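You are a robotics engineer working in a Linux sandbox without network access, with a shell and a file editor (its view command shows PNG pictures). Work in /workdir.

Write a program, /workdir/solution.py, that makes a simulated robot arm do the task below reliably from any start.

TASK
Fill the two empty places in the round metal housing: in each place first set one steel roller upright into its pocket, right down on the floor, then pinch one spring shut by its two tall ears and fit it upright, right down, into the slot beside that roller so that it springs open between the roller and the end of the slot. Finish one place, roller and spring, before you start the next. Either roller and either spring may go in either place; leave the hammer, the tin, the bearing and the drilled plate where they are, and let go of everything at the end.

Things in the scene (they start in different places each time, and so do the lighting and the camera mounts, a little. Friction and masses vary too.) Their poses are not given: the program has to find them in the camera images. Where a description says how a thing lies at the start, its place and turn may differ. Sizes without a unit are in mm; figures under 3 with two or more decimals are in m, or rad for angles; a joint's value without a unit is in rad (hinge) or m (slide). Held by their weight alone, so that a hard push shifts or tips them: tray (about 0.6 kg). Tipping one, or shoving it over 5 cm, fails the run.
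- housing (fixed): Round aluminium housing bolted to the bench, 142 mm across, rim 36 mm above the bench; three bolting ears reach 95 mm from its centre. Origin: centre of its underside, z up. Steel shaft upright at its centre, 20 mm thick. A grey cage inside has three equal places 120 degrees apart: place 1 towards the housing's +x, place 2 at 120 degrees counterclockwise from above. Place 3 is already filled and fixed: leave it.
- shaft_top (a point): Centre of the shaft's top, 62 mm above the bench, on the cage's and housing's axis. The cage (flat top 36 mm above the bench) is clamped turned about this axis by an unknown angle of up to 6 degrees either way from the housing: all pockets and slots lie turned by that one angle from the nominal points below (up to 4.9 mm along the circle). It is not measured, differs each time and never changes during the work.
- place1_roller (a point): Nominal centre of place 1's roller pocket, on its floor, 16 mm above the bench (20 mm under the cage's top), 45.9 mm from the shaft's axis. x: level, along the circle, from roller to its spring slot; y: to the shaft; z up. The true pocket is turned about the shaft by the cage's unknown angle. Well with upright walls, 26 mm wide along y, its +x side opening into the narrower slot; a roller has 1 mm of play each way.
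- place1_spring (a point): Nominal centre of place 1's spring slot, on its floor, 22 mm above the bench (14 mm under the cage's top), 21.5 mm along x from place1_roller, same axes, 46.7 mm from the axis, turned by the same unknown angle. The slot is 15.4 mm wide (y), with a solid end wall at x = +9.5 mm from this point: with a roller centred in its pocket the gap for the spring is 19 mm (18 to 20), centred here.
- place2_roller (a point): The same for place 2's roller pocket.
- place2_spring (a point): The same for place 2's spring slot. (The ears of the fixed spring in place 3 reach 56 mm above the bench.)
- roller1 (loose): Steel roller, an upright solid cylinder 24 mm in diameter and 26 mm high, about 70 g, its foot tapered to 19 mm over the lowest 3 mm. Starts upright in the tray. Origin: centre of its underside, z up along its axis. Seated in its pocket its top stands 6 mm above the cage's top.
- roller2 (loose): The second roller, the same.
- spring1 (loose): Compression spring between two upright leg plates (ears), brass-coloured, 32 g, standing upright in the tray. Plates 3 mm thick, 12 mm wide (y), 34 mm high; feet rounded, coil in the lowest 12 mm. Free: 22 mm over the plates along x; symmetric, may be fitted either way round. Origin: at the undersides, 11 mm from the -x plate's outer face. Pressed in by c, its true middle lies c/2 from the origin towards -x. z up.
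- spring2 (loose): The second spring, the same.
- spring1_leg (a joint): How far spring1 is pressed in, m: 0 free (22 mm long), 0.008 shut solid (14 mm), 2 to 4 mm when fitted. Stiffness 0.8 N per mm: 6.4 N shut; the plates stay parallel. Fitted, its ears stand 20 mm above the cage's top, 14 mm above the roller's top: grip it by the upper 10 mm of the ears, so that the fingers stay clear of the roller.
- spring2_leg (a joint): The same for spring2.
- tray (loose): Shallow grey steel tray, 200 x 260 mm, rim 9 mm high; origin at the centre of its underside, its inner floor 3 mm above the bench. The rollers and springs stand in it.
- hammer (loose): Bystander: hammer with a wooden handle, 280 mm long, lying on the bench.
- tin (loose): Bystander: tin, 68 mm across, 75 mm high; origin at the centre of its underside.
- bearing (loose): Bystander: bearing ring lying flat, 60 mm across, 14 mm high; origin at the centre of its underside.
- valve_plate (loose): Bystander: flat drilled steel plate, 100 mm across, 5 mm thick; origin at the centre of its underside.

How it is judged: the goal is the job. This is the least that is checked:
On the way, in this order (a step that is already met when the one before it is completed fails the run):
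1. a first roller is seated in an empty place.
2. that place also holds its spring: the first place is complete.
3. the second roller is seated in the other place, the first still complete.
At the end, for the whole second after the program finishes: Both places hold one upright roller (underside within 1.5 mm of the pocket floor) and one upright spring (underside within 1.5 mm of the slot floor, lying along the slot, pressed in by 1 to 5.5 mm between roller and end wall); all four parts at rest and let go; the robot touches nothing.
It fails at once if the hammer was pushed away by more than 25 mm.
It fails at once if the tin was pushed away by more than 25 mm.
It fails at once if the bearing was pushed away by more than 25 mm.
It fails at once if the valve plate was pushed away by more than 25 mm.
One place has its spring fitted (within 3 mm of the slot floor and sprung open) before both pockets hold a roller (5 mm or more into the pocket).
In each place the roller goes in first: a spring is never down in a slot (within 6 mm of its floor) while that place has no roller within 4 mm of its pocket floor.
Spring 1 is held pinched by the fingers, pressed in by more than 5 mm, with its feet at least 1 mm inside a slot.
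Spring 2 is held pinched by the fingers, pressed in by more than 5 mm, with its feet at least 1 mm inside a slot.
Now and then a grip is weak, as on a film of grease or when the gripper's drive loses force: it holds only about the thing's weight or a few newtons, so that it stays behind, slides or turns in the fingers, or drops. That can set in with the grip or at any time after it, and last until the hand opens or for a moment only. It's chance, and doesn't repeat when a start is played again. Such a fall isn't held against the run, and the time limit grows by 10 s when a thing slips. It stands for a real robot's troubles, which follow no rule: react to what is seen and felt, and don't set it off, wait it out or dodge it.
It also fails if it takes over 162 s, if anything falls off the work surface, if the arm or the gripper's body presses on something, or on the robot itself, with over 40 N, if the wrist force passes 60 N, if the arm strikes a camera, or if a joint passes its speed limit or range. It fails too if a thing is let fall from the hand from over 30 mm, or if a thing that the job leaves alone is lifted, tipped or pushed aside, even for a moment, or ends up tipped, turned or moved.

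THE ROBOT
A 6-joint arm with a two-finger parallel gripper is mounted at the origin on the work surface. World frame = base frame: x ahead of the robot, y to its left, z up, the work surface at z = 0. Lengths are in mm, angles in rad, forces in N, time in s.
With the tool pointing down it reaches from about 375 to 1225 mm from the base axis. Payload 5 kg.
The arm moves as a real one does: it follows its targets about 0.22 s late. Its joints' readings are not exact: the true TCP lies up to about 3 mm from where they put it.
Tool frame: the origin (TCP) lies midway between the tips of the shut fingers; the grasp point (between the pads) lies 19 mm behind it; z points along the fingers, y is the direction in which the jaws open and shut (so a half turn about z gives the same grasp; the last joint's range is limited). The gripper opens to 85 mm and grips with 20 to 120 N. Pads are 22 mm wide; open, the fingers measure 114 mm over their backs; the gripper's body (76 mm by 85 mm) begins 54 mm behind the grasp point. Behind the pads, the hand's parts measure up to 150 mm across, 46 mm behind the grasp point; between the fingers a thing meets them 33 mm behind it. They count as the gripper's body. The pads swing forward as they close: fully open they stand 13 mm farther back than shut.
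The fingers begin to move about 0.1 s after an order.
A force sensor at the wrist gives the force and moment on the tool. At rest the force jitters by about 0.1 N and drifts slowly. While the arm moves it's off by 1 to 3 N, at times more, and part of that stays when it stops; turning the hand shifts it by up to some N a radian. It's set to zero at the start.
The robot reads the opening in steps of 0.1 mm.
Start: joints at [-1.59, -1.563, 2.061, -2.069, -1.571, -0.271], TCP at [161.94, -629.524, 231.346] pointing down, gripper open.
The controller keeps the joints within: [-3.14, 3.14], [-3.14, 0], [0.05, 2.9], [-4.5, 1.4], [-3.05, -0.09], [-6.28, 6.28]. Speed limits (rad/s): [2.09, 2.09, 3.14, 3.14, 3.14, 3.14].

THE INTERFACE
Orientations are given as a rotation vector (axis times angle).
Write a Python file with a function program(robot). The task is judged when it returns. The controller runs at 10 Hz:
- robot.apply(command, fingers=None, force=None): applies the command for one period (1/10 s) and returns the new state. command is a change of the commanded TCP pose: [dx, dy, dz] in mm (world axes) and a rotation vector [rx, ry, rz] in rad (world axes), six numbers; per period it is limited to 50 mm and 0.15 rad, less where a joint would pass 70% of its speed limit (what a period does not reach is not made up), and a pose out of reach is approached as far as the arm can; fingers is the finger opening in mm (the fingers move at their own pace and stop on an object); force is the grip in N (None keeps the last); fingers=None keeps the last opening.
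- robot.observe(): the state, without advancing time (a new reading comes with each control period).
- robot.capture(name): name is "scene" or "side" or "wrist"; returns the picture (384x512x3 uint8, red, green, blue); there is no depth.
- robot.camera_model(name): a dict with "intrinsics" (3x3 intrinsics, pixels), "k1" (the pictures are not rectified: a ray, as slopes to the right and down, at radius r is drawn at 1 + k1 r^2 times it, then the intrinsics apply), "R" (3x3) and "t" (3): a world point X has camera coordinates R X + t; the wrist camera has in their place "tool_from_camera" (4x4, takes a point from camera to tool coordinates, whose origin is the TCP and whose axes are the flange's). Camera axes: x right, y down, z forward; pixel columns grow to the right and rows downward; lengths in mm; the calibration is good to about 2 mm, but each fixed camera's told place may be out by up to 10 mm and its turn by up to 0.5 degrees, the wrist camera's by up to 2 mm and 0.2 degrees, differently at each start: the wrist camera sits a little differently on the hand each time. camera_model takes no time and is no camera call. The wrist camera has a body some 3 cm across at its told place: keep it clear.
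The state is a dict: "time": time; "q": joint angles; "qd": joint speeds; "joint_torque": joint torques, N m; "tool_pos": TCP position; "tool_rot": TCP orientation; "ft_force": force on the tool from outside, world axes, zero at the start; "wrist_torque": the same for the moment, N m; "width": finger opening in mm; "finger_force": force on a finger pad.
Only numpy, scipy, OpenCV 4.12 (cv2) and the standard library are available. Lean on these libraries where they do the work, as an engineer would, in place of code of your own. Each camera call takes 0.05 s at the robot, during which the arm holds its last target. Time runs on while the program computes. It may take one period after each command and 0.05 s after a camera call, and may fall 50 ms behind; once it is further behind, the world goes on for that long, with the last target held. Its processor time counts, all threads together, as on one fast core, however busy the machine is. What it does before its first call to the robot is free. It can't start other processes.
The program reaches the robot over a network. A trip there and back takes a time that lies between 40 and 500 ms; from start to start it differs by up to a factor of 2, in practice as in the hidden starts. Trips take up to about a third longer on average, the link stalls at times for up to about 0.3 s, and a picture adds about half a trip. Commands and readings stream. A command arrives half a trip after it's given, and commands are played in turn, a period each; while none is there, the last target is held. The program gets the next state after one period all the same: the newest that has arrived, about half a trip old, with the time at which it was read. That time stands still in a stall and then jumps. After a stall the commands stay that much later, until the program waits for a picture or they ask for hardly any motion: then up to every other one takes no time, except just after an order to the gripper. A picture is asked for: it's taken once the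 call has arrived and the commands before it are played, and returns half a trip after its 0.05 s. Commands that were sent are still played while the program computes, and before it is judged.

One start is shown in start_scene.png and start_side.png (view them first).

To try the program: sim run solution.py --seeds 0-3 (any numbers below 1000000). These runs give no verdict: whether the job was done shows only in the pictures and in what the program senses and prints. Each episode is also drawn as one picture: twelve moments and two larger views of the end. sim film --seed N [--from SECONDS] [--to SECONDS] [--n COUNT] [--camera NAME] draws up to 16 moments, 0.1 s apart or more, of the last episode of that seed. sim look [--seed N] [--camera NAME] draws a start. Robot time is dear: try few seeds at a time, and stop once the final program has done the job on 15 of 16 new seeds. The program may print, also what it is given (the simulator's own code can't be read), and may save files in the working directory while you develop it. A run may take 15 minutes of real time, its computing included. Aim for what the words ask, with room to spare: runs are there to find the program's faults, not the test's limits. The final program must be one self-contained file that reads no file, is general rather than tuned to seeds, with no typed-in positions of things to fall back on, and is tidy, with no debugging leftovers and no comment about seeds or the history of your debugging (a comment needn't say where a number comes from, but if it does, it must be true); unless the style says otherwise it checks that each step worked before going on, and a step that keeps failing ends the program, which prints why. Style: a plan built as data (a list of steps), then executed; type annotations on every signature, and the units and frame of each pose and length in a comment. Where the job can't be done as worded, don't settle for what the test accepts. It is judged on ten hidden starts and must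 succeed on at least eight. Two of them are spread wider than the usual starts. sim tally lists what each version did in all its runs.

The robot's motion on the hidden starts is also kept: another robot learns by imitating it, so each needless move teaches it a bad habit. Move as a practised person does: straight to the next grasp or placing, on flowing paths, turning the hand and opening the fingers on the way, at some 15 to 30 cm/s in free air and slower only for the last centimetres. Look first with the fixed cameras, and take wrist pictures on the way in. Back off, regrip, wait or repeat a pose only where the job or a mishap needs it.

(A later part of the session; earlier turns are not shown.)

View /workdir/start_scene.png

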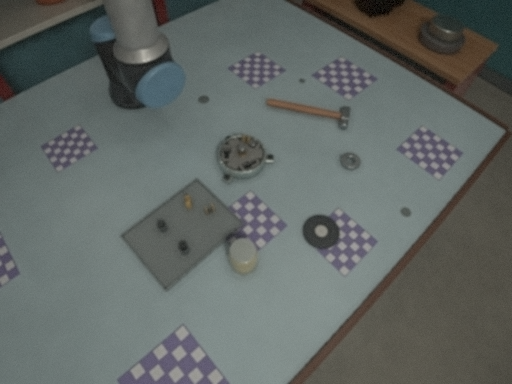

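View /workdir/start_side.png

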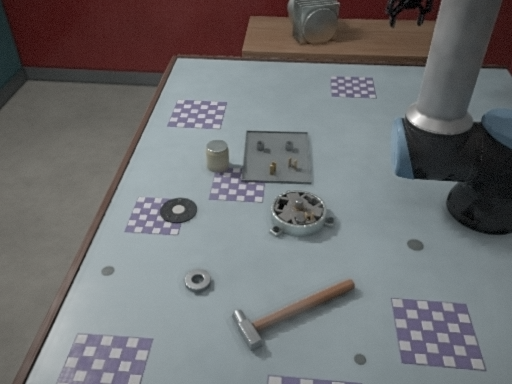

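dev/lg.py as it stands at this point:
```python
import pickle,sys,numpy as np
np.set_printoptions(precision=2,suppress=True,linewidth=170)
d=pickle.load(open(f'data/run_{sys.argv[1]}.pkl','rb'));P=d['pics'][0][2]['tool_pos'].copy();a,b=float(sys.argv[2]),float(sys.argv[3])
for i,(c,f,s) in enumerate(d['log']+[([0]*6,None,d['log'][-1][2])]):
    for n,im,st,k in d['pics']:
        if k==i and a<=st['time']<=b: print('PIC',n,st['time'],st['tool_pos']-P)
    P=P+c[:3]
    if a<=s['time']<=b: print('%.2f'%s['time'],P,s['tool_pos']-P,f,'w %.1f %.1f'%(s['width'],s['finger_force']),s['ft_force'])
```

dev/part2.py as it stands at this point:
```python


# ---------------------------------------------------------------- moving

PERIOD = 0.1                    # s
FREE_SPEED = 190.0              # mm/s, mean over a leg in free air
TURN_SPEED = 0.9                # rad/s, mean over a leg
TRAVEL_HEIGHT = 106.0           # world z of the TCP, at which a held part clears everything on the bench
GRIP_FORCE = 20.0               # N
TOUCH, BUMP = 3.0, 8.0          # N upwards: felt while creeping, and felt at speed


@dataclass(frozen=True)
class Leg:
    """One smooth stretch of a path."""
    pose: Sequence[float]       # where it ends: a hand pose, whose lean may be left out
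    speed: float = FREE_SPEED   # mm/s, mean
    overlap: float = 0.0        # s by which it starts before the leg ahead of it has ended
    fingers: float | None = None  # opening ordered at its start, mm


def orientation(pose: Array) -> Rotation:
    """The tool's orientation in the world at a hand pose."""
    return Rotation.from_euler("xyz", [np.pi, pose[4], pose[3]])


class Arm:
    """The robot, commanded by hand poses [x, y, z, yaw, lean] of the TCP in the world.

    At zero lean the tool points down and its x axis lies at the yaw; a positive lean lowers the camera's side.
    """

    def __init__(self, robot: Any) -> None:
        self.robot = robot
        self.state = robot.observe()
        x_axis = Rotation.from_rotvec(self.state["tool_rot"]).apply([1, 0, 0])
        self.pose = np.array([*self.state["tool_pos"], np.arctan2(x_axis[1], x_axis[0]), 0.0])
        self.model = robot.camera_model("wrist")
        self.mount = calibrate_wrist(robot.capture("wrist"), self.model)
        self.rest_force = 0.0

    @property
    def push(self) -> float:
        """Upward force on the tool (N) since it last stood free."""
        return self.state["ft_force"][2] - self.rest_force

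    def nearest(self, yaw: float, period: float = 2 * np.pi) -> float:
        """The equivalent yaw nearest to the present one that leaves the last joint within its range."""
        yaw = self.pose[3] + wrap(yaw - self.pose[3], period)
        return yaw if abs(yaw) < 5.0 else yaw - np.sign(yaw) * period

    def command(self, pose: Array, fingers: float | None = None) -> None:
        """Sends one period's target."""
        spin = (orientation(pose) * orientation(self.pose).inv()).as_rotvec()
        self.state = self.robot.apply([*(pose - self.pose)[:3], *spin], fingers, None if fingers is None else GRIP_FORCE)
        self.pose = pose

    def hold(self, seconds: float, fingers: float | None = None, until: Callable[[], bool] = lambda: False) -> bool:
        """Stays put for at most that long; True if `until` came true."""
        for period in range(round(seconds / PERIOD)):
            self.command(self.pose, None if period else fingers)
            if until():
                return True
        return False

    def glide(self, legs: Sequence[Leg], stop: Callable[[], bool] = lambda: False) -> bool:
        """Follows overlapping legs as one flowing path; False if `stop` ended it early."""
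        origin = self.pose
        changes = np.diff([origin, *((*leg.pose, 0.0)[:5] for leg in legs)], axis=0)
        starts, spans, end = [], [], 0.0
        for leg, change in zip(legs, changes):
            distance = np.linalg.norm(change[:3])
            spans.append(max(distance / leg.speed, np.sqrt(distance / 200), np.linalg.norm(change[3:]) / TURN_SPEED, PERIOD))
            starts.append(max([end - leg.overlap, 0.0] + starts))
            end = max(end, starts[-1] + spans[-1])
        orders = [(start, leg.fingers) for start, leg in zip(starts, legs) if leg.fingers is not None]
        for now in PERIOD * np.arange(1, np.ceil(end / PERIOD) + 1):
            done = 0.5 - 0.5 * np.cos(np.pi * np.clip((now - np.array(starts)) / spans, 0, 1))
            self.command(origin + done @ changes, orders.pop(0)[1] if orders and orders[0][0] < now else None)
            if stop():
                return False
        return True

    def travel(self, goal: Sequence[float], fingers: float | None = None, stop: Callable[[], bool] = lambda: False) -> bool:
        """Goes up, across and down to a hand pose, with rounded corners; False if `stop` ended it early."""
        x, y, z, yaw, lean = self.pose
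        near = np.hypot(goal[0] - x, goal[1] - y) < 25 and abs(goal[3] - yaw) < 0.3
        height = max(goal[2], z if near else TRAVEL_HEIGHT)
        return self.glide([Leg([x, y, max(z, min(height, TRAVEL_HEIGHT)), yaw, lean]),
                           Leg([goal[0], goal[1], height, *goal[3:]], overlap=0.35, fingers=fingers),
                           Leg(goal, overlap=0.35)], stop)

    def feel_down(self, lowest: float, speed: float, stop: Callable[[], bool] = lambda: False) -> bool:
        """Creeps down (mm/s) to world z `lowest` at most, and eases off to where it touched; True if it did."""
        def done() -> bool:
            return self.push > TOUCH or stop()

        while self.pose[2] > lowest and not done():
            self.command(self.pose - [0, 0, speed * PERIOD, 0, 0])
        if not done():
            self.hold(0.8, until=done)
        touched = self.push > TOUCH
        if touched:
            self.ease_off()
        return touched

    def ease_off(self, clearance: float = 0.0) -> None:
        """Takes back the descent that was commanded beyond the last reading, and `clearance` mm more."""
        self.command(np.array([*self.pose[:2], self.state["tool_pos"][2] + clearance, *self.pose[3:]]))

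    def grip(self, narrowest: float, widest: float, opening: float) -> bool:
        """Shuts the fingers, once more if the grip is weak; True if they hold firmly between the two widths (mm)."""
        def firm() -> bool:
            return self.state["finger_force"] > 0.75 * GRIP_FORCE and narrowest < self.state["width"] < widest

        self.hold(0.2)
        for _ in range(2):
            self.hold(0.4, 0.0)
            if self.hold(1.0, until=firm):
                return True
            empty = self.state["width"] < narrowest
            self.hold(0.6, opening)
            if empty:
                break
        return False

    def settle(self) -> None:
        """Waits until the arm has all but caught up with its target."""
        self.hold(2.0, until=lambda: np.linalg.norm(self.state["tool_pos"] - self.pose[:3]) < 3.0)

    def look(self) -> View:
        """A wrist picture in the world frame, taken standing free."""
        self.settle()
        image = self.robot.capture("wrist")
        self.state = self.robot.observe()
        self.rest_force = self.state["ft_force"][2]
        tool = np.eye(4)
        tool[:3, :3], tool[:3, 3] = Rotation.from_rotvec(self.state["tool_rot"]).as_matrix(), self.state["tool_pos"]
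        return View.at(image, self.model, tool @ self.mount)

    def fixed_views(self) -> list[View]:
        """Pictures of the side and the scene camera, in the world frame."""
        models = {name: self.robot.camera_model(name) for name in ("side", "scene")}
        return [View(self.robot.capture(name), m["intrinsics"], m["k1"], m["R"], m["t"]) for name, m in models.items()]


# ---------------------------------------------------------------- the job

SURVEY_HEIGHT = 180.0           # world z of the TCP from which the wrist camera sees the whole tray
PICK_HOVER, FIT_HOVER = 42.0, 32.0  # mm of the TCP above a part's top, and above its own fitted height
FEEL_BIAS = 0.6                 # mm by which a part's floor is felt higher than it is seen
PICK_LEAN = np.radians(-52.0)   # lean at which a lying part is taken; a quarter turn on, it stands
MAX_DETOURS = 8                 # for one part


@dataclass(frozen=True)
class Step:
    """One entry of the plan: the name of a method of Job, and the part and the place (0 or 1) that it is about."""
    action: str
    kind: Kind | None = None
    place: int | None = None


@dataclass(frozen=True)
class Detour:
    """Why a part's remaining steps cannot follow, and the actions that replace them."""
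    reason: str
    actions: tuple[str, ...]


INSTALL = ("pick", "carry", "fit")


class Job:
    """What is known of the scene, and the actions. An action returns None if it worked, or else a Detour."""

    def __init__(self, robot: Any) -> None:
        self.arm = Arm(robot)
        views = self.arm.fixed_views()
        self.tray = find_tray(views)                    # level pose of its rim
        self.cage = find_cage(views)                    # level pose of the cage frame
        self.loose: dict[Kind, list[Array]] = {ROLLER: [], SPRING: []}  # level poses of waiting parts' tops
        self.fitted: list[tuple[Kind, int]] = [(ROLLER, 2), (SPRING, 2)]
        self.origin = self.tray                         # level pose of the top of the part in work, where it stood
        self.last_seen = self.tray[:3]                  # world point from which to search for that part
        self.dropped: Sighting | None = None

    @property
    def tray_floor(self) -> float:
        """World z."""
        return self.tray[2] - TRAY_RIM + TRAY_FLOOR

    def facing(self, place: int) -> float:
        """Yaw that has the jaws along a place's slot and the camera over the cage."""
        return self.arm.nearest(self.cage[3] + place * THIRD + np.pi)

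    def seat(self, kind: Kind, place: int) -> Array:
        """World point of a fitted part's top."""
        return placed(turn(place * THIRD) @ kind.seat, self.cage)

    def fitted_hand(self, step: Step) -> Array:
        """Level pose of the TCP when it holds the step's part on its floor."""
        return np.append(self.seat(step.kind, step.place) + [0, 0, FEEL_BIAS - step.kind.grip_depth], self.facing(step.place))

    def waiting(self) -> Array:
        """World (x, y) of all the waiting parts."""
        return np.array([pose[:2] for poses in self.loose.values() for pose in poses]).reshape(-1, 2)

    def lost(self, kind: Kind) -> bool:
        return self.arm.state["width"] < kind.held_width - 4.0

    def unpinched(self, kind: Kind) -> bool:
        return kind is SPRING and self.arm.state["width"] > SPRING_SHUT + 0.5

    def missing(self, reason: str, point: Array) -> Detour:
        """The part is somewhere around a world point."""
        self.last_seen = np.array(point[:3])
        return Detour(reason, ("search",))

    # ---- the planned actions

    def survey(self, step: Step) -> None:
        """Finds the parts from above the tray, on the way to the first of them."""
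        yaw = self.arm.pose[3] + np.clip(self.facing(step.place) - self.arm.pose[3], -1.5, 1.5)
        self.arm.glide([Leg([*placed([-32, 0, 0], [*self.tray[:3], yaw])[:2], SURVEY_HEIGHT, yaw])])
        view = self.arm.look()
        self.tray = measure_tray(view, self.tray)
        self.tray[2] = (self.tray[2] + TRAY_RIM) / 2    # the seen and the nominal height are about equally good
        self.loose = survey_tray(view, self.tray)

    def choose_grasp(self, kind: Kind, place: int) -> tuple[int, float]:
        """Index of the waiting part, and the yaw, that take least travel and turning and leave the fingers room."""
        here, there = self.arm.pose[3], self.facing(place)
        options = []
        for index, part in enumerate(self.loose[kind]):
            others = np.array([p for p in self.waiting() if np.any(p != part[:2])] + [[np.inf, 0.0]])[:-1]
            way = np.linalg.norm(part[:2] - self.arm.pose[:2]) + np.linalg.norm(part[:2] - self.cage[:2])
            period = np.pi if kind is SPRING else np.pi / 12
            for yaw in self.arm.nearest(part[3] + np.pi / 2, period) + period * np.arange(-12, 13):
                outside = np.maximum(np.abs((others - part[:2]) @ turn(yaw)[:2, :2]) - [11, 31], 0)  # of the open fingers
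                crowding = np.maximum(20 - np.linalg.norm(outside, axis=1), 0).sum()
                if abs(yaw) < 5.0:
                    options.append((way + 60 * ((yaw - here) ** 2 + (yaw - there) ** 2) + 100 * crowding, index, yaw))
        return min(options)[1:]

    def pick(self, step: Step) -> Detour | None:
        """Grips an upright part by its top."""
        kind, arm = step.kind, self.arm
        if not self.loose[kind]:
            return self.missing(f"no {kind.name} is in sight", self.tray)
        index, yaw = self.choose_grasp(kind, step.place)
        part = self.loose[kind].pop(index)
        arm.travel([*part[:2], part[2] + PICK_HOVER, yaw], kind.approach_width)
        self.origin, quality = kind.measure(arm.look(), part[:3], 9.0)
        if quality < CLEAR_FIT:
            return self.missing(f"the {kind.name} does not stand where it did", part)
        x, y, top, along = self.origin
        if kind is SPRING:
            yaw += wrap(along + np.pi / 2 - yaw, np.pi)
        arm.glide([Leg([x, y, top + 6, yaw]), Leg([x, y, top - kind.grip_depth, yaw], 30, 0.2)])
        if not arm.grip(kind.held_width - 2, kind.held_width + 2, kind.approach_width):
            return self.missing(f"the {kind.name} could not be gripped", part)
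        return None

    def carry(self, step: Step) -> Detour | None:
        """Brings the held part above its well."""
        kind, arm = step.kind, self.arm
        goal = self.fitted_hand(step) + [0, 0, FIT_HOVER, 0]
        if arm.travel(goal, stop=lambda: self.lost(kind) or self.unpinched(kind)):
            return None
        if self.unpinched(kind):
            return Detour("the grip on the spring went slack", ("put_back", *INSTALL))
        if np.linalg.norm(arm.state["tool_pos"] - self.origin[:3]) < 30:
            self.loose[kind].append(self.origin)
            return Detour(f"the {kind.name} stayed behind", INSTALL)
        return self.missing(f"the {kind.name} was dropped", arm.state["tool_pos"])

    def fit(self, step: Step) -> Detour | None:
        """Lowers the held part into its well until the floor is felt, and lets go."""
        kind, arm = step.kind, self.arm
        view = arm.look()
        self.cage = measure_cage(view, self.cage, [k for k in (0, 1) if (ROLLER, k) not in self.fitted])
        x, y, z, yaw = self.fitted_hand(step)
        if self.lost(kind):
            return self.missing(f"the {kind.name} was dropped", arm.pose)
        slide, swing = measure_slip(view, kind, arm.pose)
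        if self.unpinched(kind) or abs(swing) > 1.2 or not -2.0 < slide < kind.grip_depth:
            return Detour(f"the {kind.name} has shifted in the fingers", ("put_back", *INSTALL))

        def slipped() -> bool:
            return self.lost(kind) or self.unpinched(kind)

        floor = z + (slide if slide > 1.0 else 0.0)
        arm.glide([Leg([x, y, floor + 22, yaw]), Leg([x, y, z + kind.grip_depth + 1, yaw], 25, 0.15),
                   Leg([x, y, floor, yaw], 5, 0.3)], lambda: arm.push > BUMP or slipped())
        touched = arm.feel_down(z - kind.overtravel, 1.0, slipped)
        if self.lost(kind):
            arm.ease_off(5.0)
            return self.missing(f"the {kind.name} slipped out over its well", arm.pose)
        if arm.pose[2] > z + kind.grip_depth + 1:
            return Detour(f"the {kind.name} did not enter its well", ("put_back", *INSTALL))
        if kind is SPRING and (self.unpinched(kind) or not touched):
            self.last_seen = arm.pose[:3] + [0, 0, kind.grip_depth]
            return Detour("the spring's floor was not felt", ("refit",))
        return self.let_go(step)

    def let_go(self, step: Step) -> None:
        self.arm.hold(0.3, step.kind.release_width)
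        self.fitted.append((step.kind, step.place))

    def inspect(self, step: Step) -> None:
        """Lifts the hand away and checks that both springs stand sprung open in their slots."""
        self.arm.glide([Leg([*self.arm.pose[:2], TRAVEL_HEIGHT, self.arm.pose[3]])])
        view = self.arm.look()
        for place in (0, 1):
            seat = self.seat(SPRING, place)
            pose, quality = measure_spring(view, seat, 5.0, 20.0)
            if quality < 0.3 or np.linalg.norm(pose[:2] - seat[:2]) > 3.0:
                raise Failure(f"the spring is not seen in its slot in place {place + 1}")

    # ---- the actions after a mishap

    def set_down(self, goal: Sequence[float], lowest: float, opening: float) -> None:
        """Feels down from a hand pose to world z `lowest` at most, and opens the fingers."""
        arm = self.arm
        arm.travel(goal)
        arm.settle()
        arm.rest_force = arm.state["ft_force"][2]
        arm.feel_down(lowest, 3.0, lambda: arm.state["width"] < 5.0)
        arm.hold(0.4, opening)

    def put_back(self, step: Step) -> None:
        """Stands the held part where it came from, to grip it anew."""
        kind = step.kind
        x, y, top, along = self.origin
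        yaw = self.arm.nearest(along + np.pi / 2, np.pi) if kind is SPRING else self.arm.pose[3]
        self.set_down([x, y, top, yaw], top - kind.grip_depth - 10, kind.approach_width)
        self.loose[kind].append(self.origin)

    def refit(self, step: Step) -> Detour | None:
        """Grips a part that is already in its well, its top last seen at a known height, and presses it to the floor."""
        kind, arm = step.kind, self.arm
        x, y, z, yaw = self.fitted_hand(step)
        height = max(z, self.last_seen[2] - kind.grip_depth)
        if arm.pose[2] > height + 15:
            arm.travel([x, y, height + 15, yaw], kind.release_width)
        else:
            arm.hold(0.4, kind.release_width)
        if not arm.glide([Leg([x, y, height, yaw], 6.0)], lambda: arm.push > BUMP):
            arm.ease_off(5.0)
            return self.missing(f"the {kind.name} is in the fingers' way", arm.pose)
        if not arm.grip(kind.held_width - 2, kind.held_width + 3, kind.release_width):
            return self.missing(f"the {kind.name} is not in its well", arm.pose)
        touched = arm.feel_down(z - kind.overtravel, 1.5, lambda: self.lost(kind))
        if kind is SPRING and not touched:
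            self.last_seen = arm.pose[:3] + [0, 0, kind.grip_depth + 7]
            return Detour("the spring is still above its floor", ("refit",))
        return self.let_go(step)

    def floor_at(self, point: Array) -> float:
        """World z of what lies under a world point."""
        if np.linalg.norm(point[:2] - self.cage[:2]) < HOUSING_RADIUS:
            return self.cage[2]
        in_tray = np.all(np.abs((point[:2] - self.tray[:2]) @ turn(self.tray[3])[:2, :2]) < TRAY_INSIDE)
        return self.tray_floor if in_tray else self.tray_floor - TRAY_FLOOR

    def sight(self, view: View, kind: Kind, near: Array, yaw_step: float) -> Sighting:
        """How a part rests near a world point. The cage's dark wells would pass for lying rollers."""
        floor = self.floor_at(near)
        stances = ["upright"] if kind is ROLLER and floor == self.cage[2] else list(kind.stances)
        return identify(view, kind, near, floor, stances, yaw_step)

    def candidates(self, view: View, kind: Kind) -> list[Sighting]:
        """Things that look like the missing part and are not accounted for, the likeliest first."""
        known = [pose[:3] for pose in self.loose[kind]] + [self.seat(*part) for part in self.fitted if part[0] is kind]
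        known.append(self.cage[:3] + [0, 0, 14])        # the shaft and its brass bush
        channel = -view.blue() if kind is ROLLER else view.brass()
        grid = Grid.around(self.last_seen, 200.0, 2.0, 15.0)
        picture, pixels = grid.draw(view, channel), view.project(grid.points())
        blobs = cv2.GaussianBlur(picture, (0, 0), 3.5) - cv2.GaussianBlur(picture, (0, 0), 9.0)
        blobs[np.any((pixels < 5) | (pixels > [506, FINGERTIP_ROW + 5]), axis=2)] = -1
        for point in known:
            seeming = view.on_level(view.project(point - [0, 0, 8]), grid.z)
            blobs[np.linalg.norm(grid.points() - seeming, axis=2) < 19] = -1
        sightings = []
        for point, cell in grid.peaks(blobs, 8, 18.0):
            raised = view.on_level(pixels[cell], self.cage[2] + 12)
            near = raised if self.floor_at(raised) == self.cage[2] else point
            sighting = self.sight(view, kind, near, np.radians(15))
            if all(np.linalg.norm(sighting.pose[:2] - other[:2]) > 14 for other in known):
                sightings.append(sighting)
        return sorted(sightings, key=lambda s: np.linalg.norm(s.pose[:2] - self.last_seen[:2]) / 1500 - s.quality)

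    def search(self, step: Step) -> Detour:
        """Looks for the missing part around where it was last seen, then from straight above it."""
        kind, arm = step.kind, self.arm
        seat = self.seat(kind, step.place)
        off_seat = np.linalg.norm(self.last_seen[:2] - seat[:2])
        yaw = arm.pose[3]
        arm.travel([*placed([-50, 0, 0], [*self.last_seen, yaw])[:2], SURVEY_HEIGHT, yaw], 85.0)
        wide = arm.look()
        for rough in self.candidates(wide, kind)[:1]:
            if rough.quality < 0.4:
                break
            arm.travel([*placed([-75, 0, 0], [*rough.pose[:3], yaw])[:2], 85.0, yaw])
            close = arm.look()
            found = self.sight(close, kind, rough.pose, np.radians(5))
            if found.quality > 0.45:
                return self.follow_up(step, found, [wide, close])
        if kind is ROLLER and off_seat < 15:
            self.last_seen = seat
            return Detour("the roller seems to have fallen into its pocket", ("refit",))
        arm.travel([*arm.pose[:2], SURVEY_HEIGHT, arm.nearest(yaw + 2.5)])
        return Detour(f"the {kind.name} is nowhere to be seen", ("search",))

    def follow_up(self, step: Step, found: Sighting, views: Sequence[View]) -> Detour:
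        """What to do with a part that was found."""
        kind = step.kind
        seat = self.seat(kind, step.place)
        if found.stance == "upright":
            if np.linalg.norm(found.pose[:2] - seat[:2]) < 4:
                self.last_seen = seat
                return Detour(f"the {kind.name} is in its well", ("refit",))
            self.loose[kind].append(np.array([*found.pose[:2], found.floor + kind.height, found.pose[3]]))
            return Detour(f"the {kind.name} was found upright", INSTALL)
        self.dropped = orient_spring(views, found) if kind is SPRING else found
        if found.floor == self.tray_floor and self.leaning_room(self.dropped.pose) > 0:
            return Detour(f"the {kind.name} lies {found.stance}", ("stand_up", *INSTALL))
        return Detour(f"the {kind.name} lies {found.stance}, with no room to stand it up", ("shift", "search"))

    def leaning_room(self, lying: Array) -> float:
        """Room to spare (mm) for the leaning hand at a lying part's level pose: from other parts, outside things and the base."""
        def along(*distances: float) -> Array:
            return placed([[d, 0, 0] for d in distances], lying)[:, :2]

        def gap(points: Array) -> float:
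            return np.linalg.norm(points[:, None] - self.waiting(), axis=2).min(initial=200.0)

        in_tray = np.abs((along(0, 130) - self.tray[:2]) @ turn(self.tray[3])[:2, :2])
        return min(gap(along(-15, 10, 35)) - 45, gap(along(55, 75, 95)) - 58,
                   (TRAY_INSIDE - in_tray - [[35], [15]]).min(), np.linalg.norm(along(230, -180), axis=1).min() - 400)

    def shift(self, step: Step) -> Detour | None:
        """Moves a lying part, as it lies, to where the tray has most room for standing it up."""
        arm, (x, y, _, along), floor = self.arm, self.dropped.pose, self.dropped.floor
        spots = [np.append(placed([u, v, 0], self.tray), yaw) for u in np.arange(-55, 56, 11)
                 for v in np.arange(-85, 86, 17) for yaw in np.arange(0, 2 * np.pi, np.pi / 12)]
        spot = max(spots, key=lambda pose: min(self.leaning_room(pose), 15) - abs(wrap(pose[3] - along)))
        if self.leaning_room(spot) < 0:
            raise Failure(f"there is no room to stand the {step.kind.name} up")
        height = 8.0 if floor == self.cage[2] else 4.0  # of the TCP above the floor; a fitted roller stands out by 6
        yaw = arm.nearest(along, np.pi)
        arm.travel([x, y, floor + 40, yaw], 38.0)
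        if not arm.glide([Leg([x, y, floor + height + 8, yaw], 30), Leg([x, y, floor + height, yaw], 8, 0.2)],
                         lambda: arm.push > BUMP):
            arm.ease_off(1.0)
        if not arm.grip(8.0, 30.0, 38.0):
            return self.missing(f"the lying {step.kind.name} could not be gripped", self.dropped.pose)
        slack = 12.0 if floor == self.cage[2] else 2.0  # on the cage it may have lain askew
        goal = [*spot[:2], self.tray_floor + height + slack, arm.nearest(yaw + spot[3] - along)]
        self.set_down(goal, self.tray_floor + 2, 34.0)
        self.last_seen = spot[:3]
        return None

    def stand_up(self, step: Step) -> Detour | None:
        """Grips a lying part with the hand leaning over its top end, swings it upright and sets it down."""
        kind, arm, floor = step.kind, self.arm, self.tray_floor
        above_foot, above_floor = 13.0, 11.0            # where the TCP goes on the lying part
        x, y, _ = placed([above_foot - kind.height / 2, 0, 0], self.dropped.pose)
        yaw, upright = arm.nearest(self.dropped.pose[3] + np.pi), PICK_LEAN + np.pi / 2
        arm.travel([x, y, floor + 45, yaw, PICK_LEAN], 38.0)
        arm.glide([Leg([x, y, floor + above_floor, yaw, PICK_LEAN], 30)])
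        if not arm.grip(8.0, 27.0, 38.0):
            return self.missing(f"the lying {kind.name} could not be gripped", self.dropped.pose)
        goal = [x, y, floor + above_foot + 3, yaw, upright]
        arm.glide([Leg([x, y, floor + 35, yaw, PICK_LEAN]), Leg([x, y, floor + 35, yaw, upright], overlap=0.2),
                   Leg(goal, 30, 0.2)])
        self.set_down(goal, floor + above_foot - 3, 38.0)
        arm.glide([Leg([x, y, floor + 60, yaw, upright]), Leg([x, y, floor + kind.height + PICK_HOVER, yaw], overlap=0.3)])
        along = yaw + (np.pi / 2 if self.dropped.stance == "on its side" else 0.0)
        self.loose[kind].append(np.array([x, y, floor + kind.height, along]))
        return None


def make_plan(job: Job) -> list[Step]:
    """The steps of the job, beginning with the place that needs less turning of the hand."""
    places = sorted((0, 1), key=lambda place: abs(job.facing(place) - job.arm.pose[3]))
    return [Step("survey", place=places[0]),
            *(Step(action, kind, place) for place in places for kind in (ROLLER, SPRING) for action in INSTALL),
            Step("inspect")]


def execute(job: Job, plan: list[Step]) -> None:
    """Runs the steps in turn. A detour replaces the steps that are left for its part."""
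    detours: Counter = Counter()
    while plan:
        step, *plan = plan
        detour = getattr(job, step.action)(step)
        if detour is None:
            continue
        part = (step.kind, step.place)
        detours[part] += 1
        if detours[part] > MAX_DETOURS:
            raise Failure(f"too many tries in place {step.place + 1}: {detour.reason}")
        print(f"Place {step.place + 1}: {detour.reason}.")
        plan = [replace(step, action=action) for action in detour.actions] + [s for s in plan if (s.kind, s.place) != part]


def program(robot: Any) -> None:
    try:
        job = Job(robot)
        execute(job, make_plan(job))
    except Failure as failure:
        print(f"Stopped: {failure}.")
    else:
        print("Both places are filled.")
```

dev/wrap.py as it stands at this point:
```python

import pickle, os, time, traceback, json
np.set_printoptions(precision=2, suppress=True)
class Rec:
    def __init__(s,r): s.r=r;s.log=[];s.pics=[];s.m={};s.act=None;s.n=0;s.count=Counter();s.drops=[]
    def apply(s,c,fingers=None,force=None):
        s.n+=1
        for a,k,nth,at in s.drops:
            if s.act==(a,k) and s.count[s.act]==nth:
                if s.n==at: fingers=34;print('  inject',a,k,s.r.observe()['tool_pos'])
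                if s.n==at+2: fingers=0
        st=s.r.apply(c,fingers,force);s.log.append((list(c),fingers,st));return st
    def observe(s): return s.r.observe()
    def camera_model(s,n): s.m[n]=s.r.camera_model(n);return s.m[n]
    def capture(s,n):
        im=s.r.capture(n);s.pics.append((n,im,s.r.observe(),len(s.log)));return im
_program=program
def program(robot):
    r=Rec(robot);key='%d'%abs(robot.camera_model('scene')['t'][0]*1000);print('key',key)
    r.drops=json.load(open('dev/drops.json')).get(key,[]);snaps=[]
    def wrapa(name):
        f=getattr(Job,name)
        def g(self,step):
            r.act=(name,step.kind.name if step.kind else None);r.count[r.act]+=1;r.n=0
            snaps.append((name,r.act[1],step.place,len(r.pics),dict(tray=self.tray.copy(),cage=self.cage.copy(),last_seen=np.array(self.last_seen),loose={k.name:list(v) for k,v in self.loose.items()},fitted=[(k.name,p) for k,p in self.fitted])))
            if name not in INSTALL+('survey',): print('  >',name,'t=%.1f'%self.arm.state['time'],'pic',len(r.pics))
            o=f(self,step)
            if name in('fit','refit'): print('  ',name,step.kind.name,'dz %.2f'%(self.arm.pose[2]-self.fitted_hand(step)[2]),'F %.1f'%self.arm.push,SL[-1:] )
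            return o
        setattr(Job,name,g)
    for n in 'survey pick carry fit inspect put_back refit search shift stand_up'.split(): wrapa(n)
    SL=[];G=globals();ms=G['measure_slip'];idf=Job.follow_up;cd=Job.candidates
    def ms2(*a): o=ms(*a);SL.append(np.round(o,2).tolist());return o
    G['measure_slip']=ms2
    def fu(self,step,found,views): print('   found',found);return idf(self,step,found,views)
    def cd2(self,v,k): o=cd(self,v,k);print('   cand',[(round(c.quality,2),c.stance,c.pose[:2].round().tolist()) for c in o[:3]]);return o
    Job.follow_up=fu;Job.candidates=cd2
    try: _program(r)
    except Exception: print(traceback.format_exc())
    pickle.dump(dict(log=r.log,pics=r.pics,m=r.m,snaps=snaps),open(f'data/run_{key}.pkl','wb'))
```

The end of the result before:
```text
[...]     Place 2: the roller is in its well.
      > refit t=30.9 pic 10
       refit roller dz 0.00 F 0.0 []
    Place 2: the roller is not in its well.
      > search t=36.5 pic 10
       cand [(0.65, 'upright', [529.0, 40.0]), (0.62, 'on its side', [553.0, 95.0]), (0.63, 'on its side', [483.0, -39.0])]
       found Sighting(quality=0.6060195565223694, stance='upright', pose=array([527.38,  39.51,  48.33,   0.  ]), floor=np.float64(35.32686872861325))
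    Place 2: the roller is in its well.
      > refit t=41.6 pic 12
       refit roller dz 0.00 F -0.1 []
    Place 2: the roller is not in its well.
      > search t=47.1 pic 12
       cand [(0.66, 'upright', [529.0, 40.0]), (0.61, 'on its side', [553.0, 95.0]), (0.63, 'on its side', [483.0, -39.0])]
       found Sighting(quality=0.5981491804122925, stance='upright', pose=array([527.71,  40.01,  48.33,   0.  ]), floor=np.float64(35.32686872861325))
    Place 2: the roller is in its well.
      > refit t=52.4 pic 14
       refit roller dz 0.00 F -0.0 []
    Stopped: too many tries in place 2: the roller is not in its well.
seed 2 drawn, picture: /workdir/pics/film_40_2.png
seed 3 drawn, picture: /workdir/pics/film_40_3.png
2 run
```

```bash
cd /workdir; python3 dev/lg.py 432297 11.5 16 | cut -c1-100; python3 -c "
import pickle,cv2,numpy as np
a=[]
for k in ('432297','434967'):
    d=pickle.load(open(f'data/run_{k}.pkl','rb'));a.append(np.hstack([cv2.resize(p[1],None,fx=1.25,fy=1.25,interpolation=cv2.INTER_CUBIC) for p in d['pics'][5:8]]))
cv2.imwrite('m1.png',np.clip(np.vstack(a)[...,::-1]*1.3,0,255).astype(np.uint8))"
```

View /workdir/m1.png

```text
11.53 [480.8  -63.15  23.53] [ 0.59 -0.01 37.85] None w 33.9 0.0 [-0.    0.19  0.4 ]
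11.69 [480.8  -63.15  23.53] [ 0.45 -0.09 22.63] 0.0 w 33.9 0.0 [-0.12  0.06 -0.16]
11.76 [480.8  -63.15  23.53] [ 0.23 -0.04 16.03] None w 33.9 0.0 [ 0.37  0.58 -0.21]
11.86 [480.8  -63.15  23.53] [0.07 0.   9.14] None w 33.9 0.0 [-0.05  0.01 -0.22]
11.99 [480.8  -63.15  23.53] [-0.    0.01  3.36] None w 33.9 0.0 [-0.05  0.14  0.26]
12.10 [480.8  -63.15  23.53] [-0.05  0.03  1.18] None w 33.9 0.0 [-0.03  0.14 -0.33]
12.20 [480.8  -63.15  23.53] [-0.06  0.03  0.4 ] None w 33.9 0.0 [ 0.    0.06 -0.1 ]
12.29 [480.8  -63.15  23.53] [-0.02  0.02  0.15] None w 33.4 0.0 [ 0.05  0.1  -0.16]
12.37 [480.8  -63.15  23.53] [0.02 0.01 0.09] None w 23.2 4.8 [-0.23  0.61  1.57]
12.43 [480.8  -63.15  23.53] [ 0.17 -0.08  0.18] None w 22.1 19.5 [-0.88  0.35  4.23]
12.59 [480.8  -63.15  28.37] [ 0.16 -0.05 -4.69] None w 22.1 19.6 [-1.06  0.52  4.66]
12.67 [480.8  -63.15  41.75] [  0.17  -0.06 -18.07] None w 22.1 19.6 [-1.14  0.54  4.69]
12.80 [480.79 -63.13  60.52] [  0.18  -0.12 -36.83] None w 22.1 19.6 [-1.    0.64  4.77]
12.86 [480.44 -58.86  80.3 ] [  0.54  -4.36 -56.62] None w 22.1 19.6 [-1.03  0.51  4.73]
12.93 [479.48 -47.47  96.44] [  1.48 -15.76 -72.76] None w 22.1 19.6 [-1.07  0.59  4.84]
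13.10 [477.98 -29.65 105.15] [  2.99 -33.59 -81.46] None w 22.1 19.6 [-1.08  0.6   4.9 ]
13.20 [476.04  -6.52 106.03] [  4.82 -56.66 -82.2 ] 34 w 22.1 19.6 [-0.07 -0.07 -1.19]
13.29 [473.77  20.48 106.03] [  6.89 -83.57 -80.26] None w 22.1 19.6 [ 0.19  0.54 -1.55]
13.35 [471.32  49.68 106.03] [   9.27 -112.74  -76.93] 0 w 22.1 19.6 [ 0.02  0.08 -2.1 ]
13.42 [468.83  79.27 106.03] [  11.82 -142.37  -70.96] None w 22.1 19.6 [-0.28 -0.13 -1.78]
13.60 [466.47 107.39 106.03] [  14.5  -168.66  -43.68] None w 22.1 19.6 [-0.36 -1.26 -1.1 ]
13.70 [464.38 132.32 106.03] [  16.37 -187.48  -26.67] None w 22.1 19.6 [-0.24 -1.74 -0.31]
13.80 [462.68 152.48 101.23] [  17.21 -195.77   -8.27] None w 22.6 11.0 [-0.17 -1.46  0.44]
13.89 [461.49 166.65  89.47] [  17.21 -193.99   10.89] None w 33.5 0.0 [-0.36 -0.47  1.08]
13.99 [460.88 173.92  76.78] [  16.01 -179.04   27.15] None w 33.9 0.0 [-0.65 -1.06  0.34]
14.08 [460.81 174.82  69.7 ] [  14.2  -156.38   35.51] None w 21.9 0.0 [ 0.72 -0.58 -0.13]
14.11 [460.81 174.82  69.33] [  13.68 -149.58   36.09] None w 18.2 0.0 [ 1.1  -0.76  0.29]
14.26 [460.81 174.82  69.33] [  10.19 -107.25   36.55] None w 0.1 0.0 [-0.33  0.6  -0.02]
14.38 [460.81 174.82  69.33] [  7.43 -75.22  36.61] None w 0.0 0.0 [ 0.81  0.02 -0.47]
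14.48 [460.81 174.82  69.33] [  5.14 -48.7   35.12] None w 0.0 0.0 [-0.6   0.2   1.22]
14.59 [460.81 174.82  69.33] [  3.2  -27.27  28.95] None w 0.0 0.0 [-0.69  1.6   1.32]
14.69 [460.81 174.82  69.33] [  1.79 -13.38  19.38] None w 0.0 0.0 [0.14 0.96 0.46]
14.77 [460.81 174.82  69.33] [ 0.94 -7.   12.01] None w 0.0 0.0 [-0.49  1.3  -0.17]
14.85 [460.81 174.82  69.33] [ 0.31 -3.19  5.92] None w 0.0 0.0 [-0.07  0.72 -0.87]
15.00 [460.81 174.82  69.33] [-0.   -0.72  1.36] None w 0.0 0.0 [-0.41  0.35 -0.02]
PIC wrist 15.925 [0.02 0.01 0.01]
```

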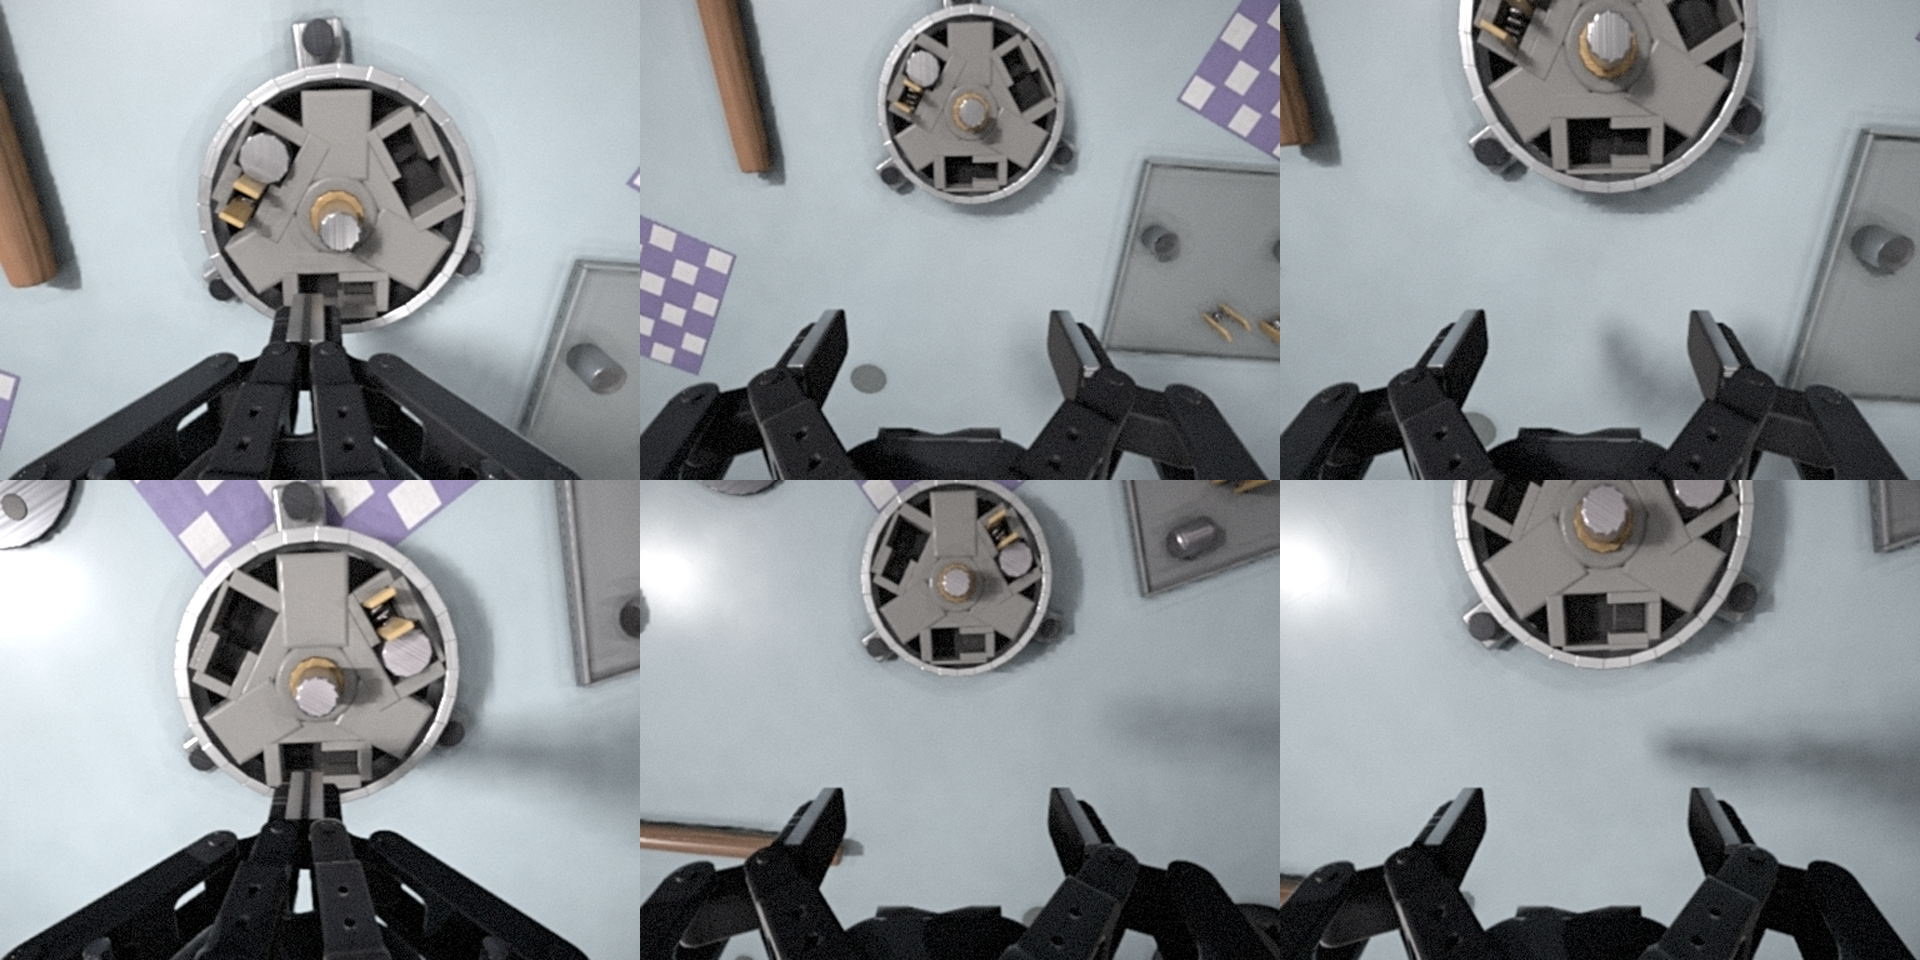

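```bash
cd /workdir; python3 - <<'E'
s=open('dev/part2.py').read()
s=s.replace("""        self.rest_force = 0.0
""","""        self.rest_force = 0.0
        self.last_held = self.state["tool_pos"]         # world point of the TCP when the pads last felt something
""")
s=s.replace("""GRIP_FORCE)
        self.pose = pose
""","""GRIP_FORCE)
        self.pose = pose
        if self.state["finger_force"] > 0.3:
            self.last_held = self.state["tool_pos"]
""")
open('dev/part2.py','w').write(s)
E
cat > dev/probe.py <<'E'

def _pl(job):
    places = sorted((0, 1), key=lambda place: abs(job.facing(place) - job.arm.pose[3]))
    a=job.arm;job.survey(Step('survey',place=places[0]))
    offs=json.load(open('dev/offs.json'))[KEY[0]]
    for (kind,place),(dx,dy,h) in zip([(ROLLER,places[0]),(ROLLER,places[1])],offs):
        st=Step('x',kind,place)
        if job.pick(st) or job.carry(st): print('slip');return []
        v=a.look();job.cage=measure_cage(v,job.cage,[0,1]);g=job.fitted_hand(st)
        a.glide([Leg([*placed([dx,dy,h],g),g[3]])]);a.hold(.5);a.hold(.6,34)
        a.travel([*placed([-40,0,0],g)[:2],90,g[3]],85);a.look()
    return []
make_plan=_pl
E
sed -i 's/    r.drops=json/    KEY.append(key);r.drops=json/; s/^_program=program/_program=program;KEY=[]/' dev/wrap.py
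echo '{}' > dev/drops.json; echo '{"432297":[[5,0,28],[-8,3,28]],"434967":[[0,-6,28],[2,8,28]],"429632":[[10,-6,28],[-4.5,-3,28]]}' > dev/offs.json
cat dev/part1.py dev/part2.py dev/wrap.py dev/probe.py > dev/run.py; cp data/run_432297.pkl data/drop_a.pkl; cp data/run_434967.pkl data/drop_b.pkl; sim run dev/run.py --seeds 2-4;  python3 -c "
import pickle,cv2,numpy as np
a=[]
for k in ('432297','434967','429632'):
    d=pickle.load(open(f'data/run_{k}.pkl','rb'));a.append(np.vstack([cv2.resize(d['pics'][min(i,len(d['pics'])-1)][1][0:240,130:370],None,fx=2.6,fy=2.6,interpolation=cv2.INTER_CUBIC) for i in (6,9)]))
cv2.imwrite('m1.png',np.clip(np.hstack(a)[...,::-1]*1.3,0,255).astype(np.uint8))"
```

View /workdir/m1.png

```text
seed 2: ran (33.61 s, 0.88 s of it while the program computed)
  peaks (forces smoothed over 0.04 s; joint_speed as a share of its limit): {'wrist_N': 4.73, 'joint_speed': 0.48}
  printed:
    key 432297
    Both places are filled.
seed 3: ran (34.05 s, 0.87 s of it while the program computed)
  peaks (forces smoothed over 0.04 s; joint_speed as a share of its limit): {'wrist_N': 4.89, 'joint_speed': 0.46}
  printed:
    key 434967
    Both places are filled.
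seed 4: ran (35.23 s, 1.17 s of it while the program computed)
  peaks (forces smoothed over 0.04 s; joint_speed as a share of its limit): {'wrist_N': 4.91, 'joint_speed': 0.45}
  printed:
    key 429632
    Both places are filled.
seed 2 drawn, picture: /workdir/pics/film_43_2.png
seed 3 drawn, picture: /workdir/pics/film_43_3.png
seed 4 drawn, picture: /workdir/pics/film_43_4.png
3 run
```

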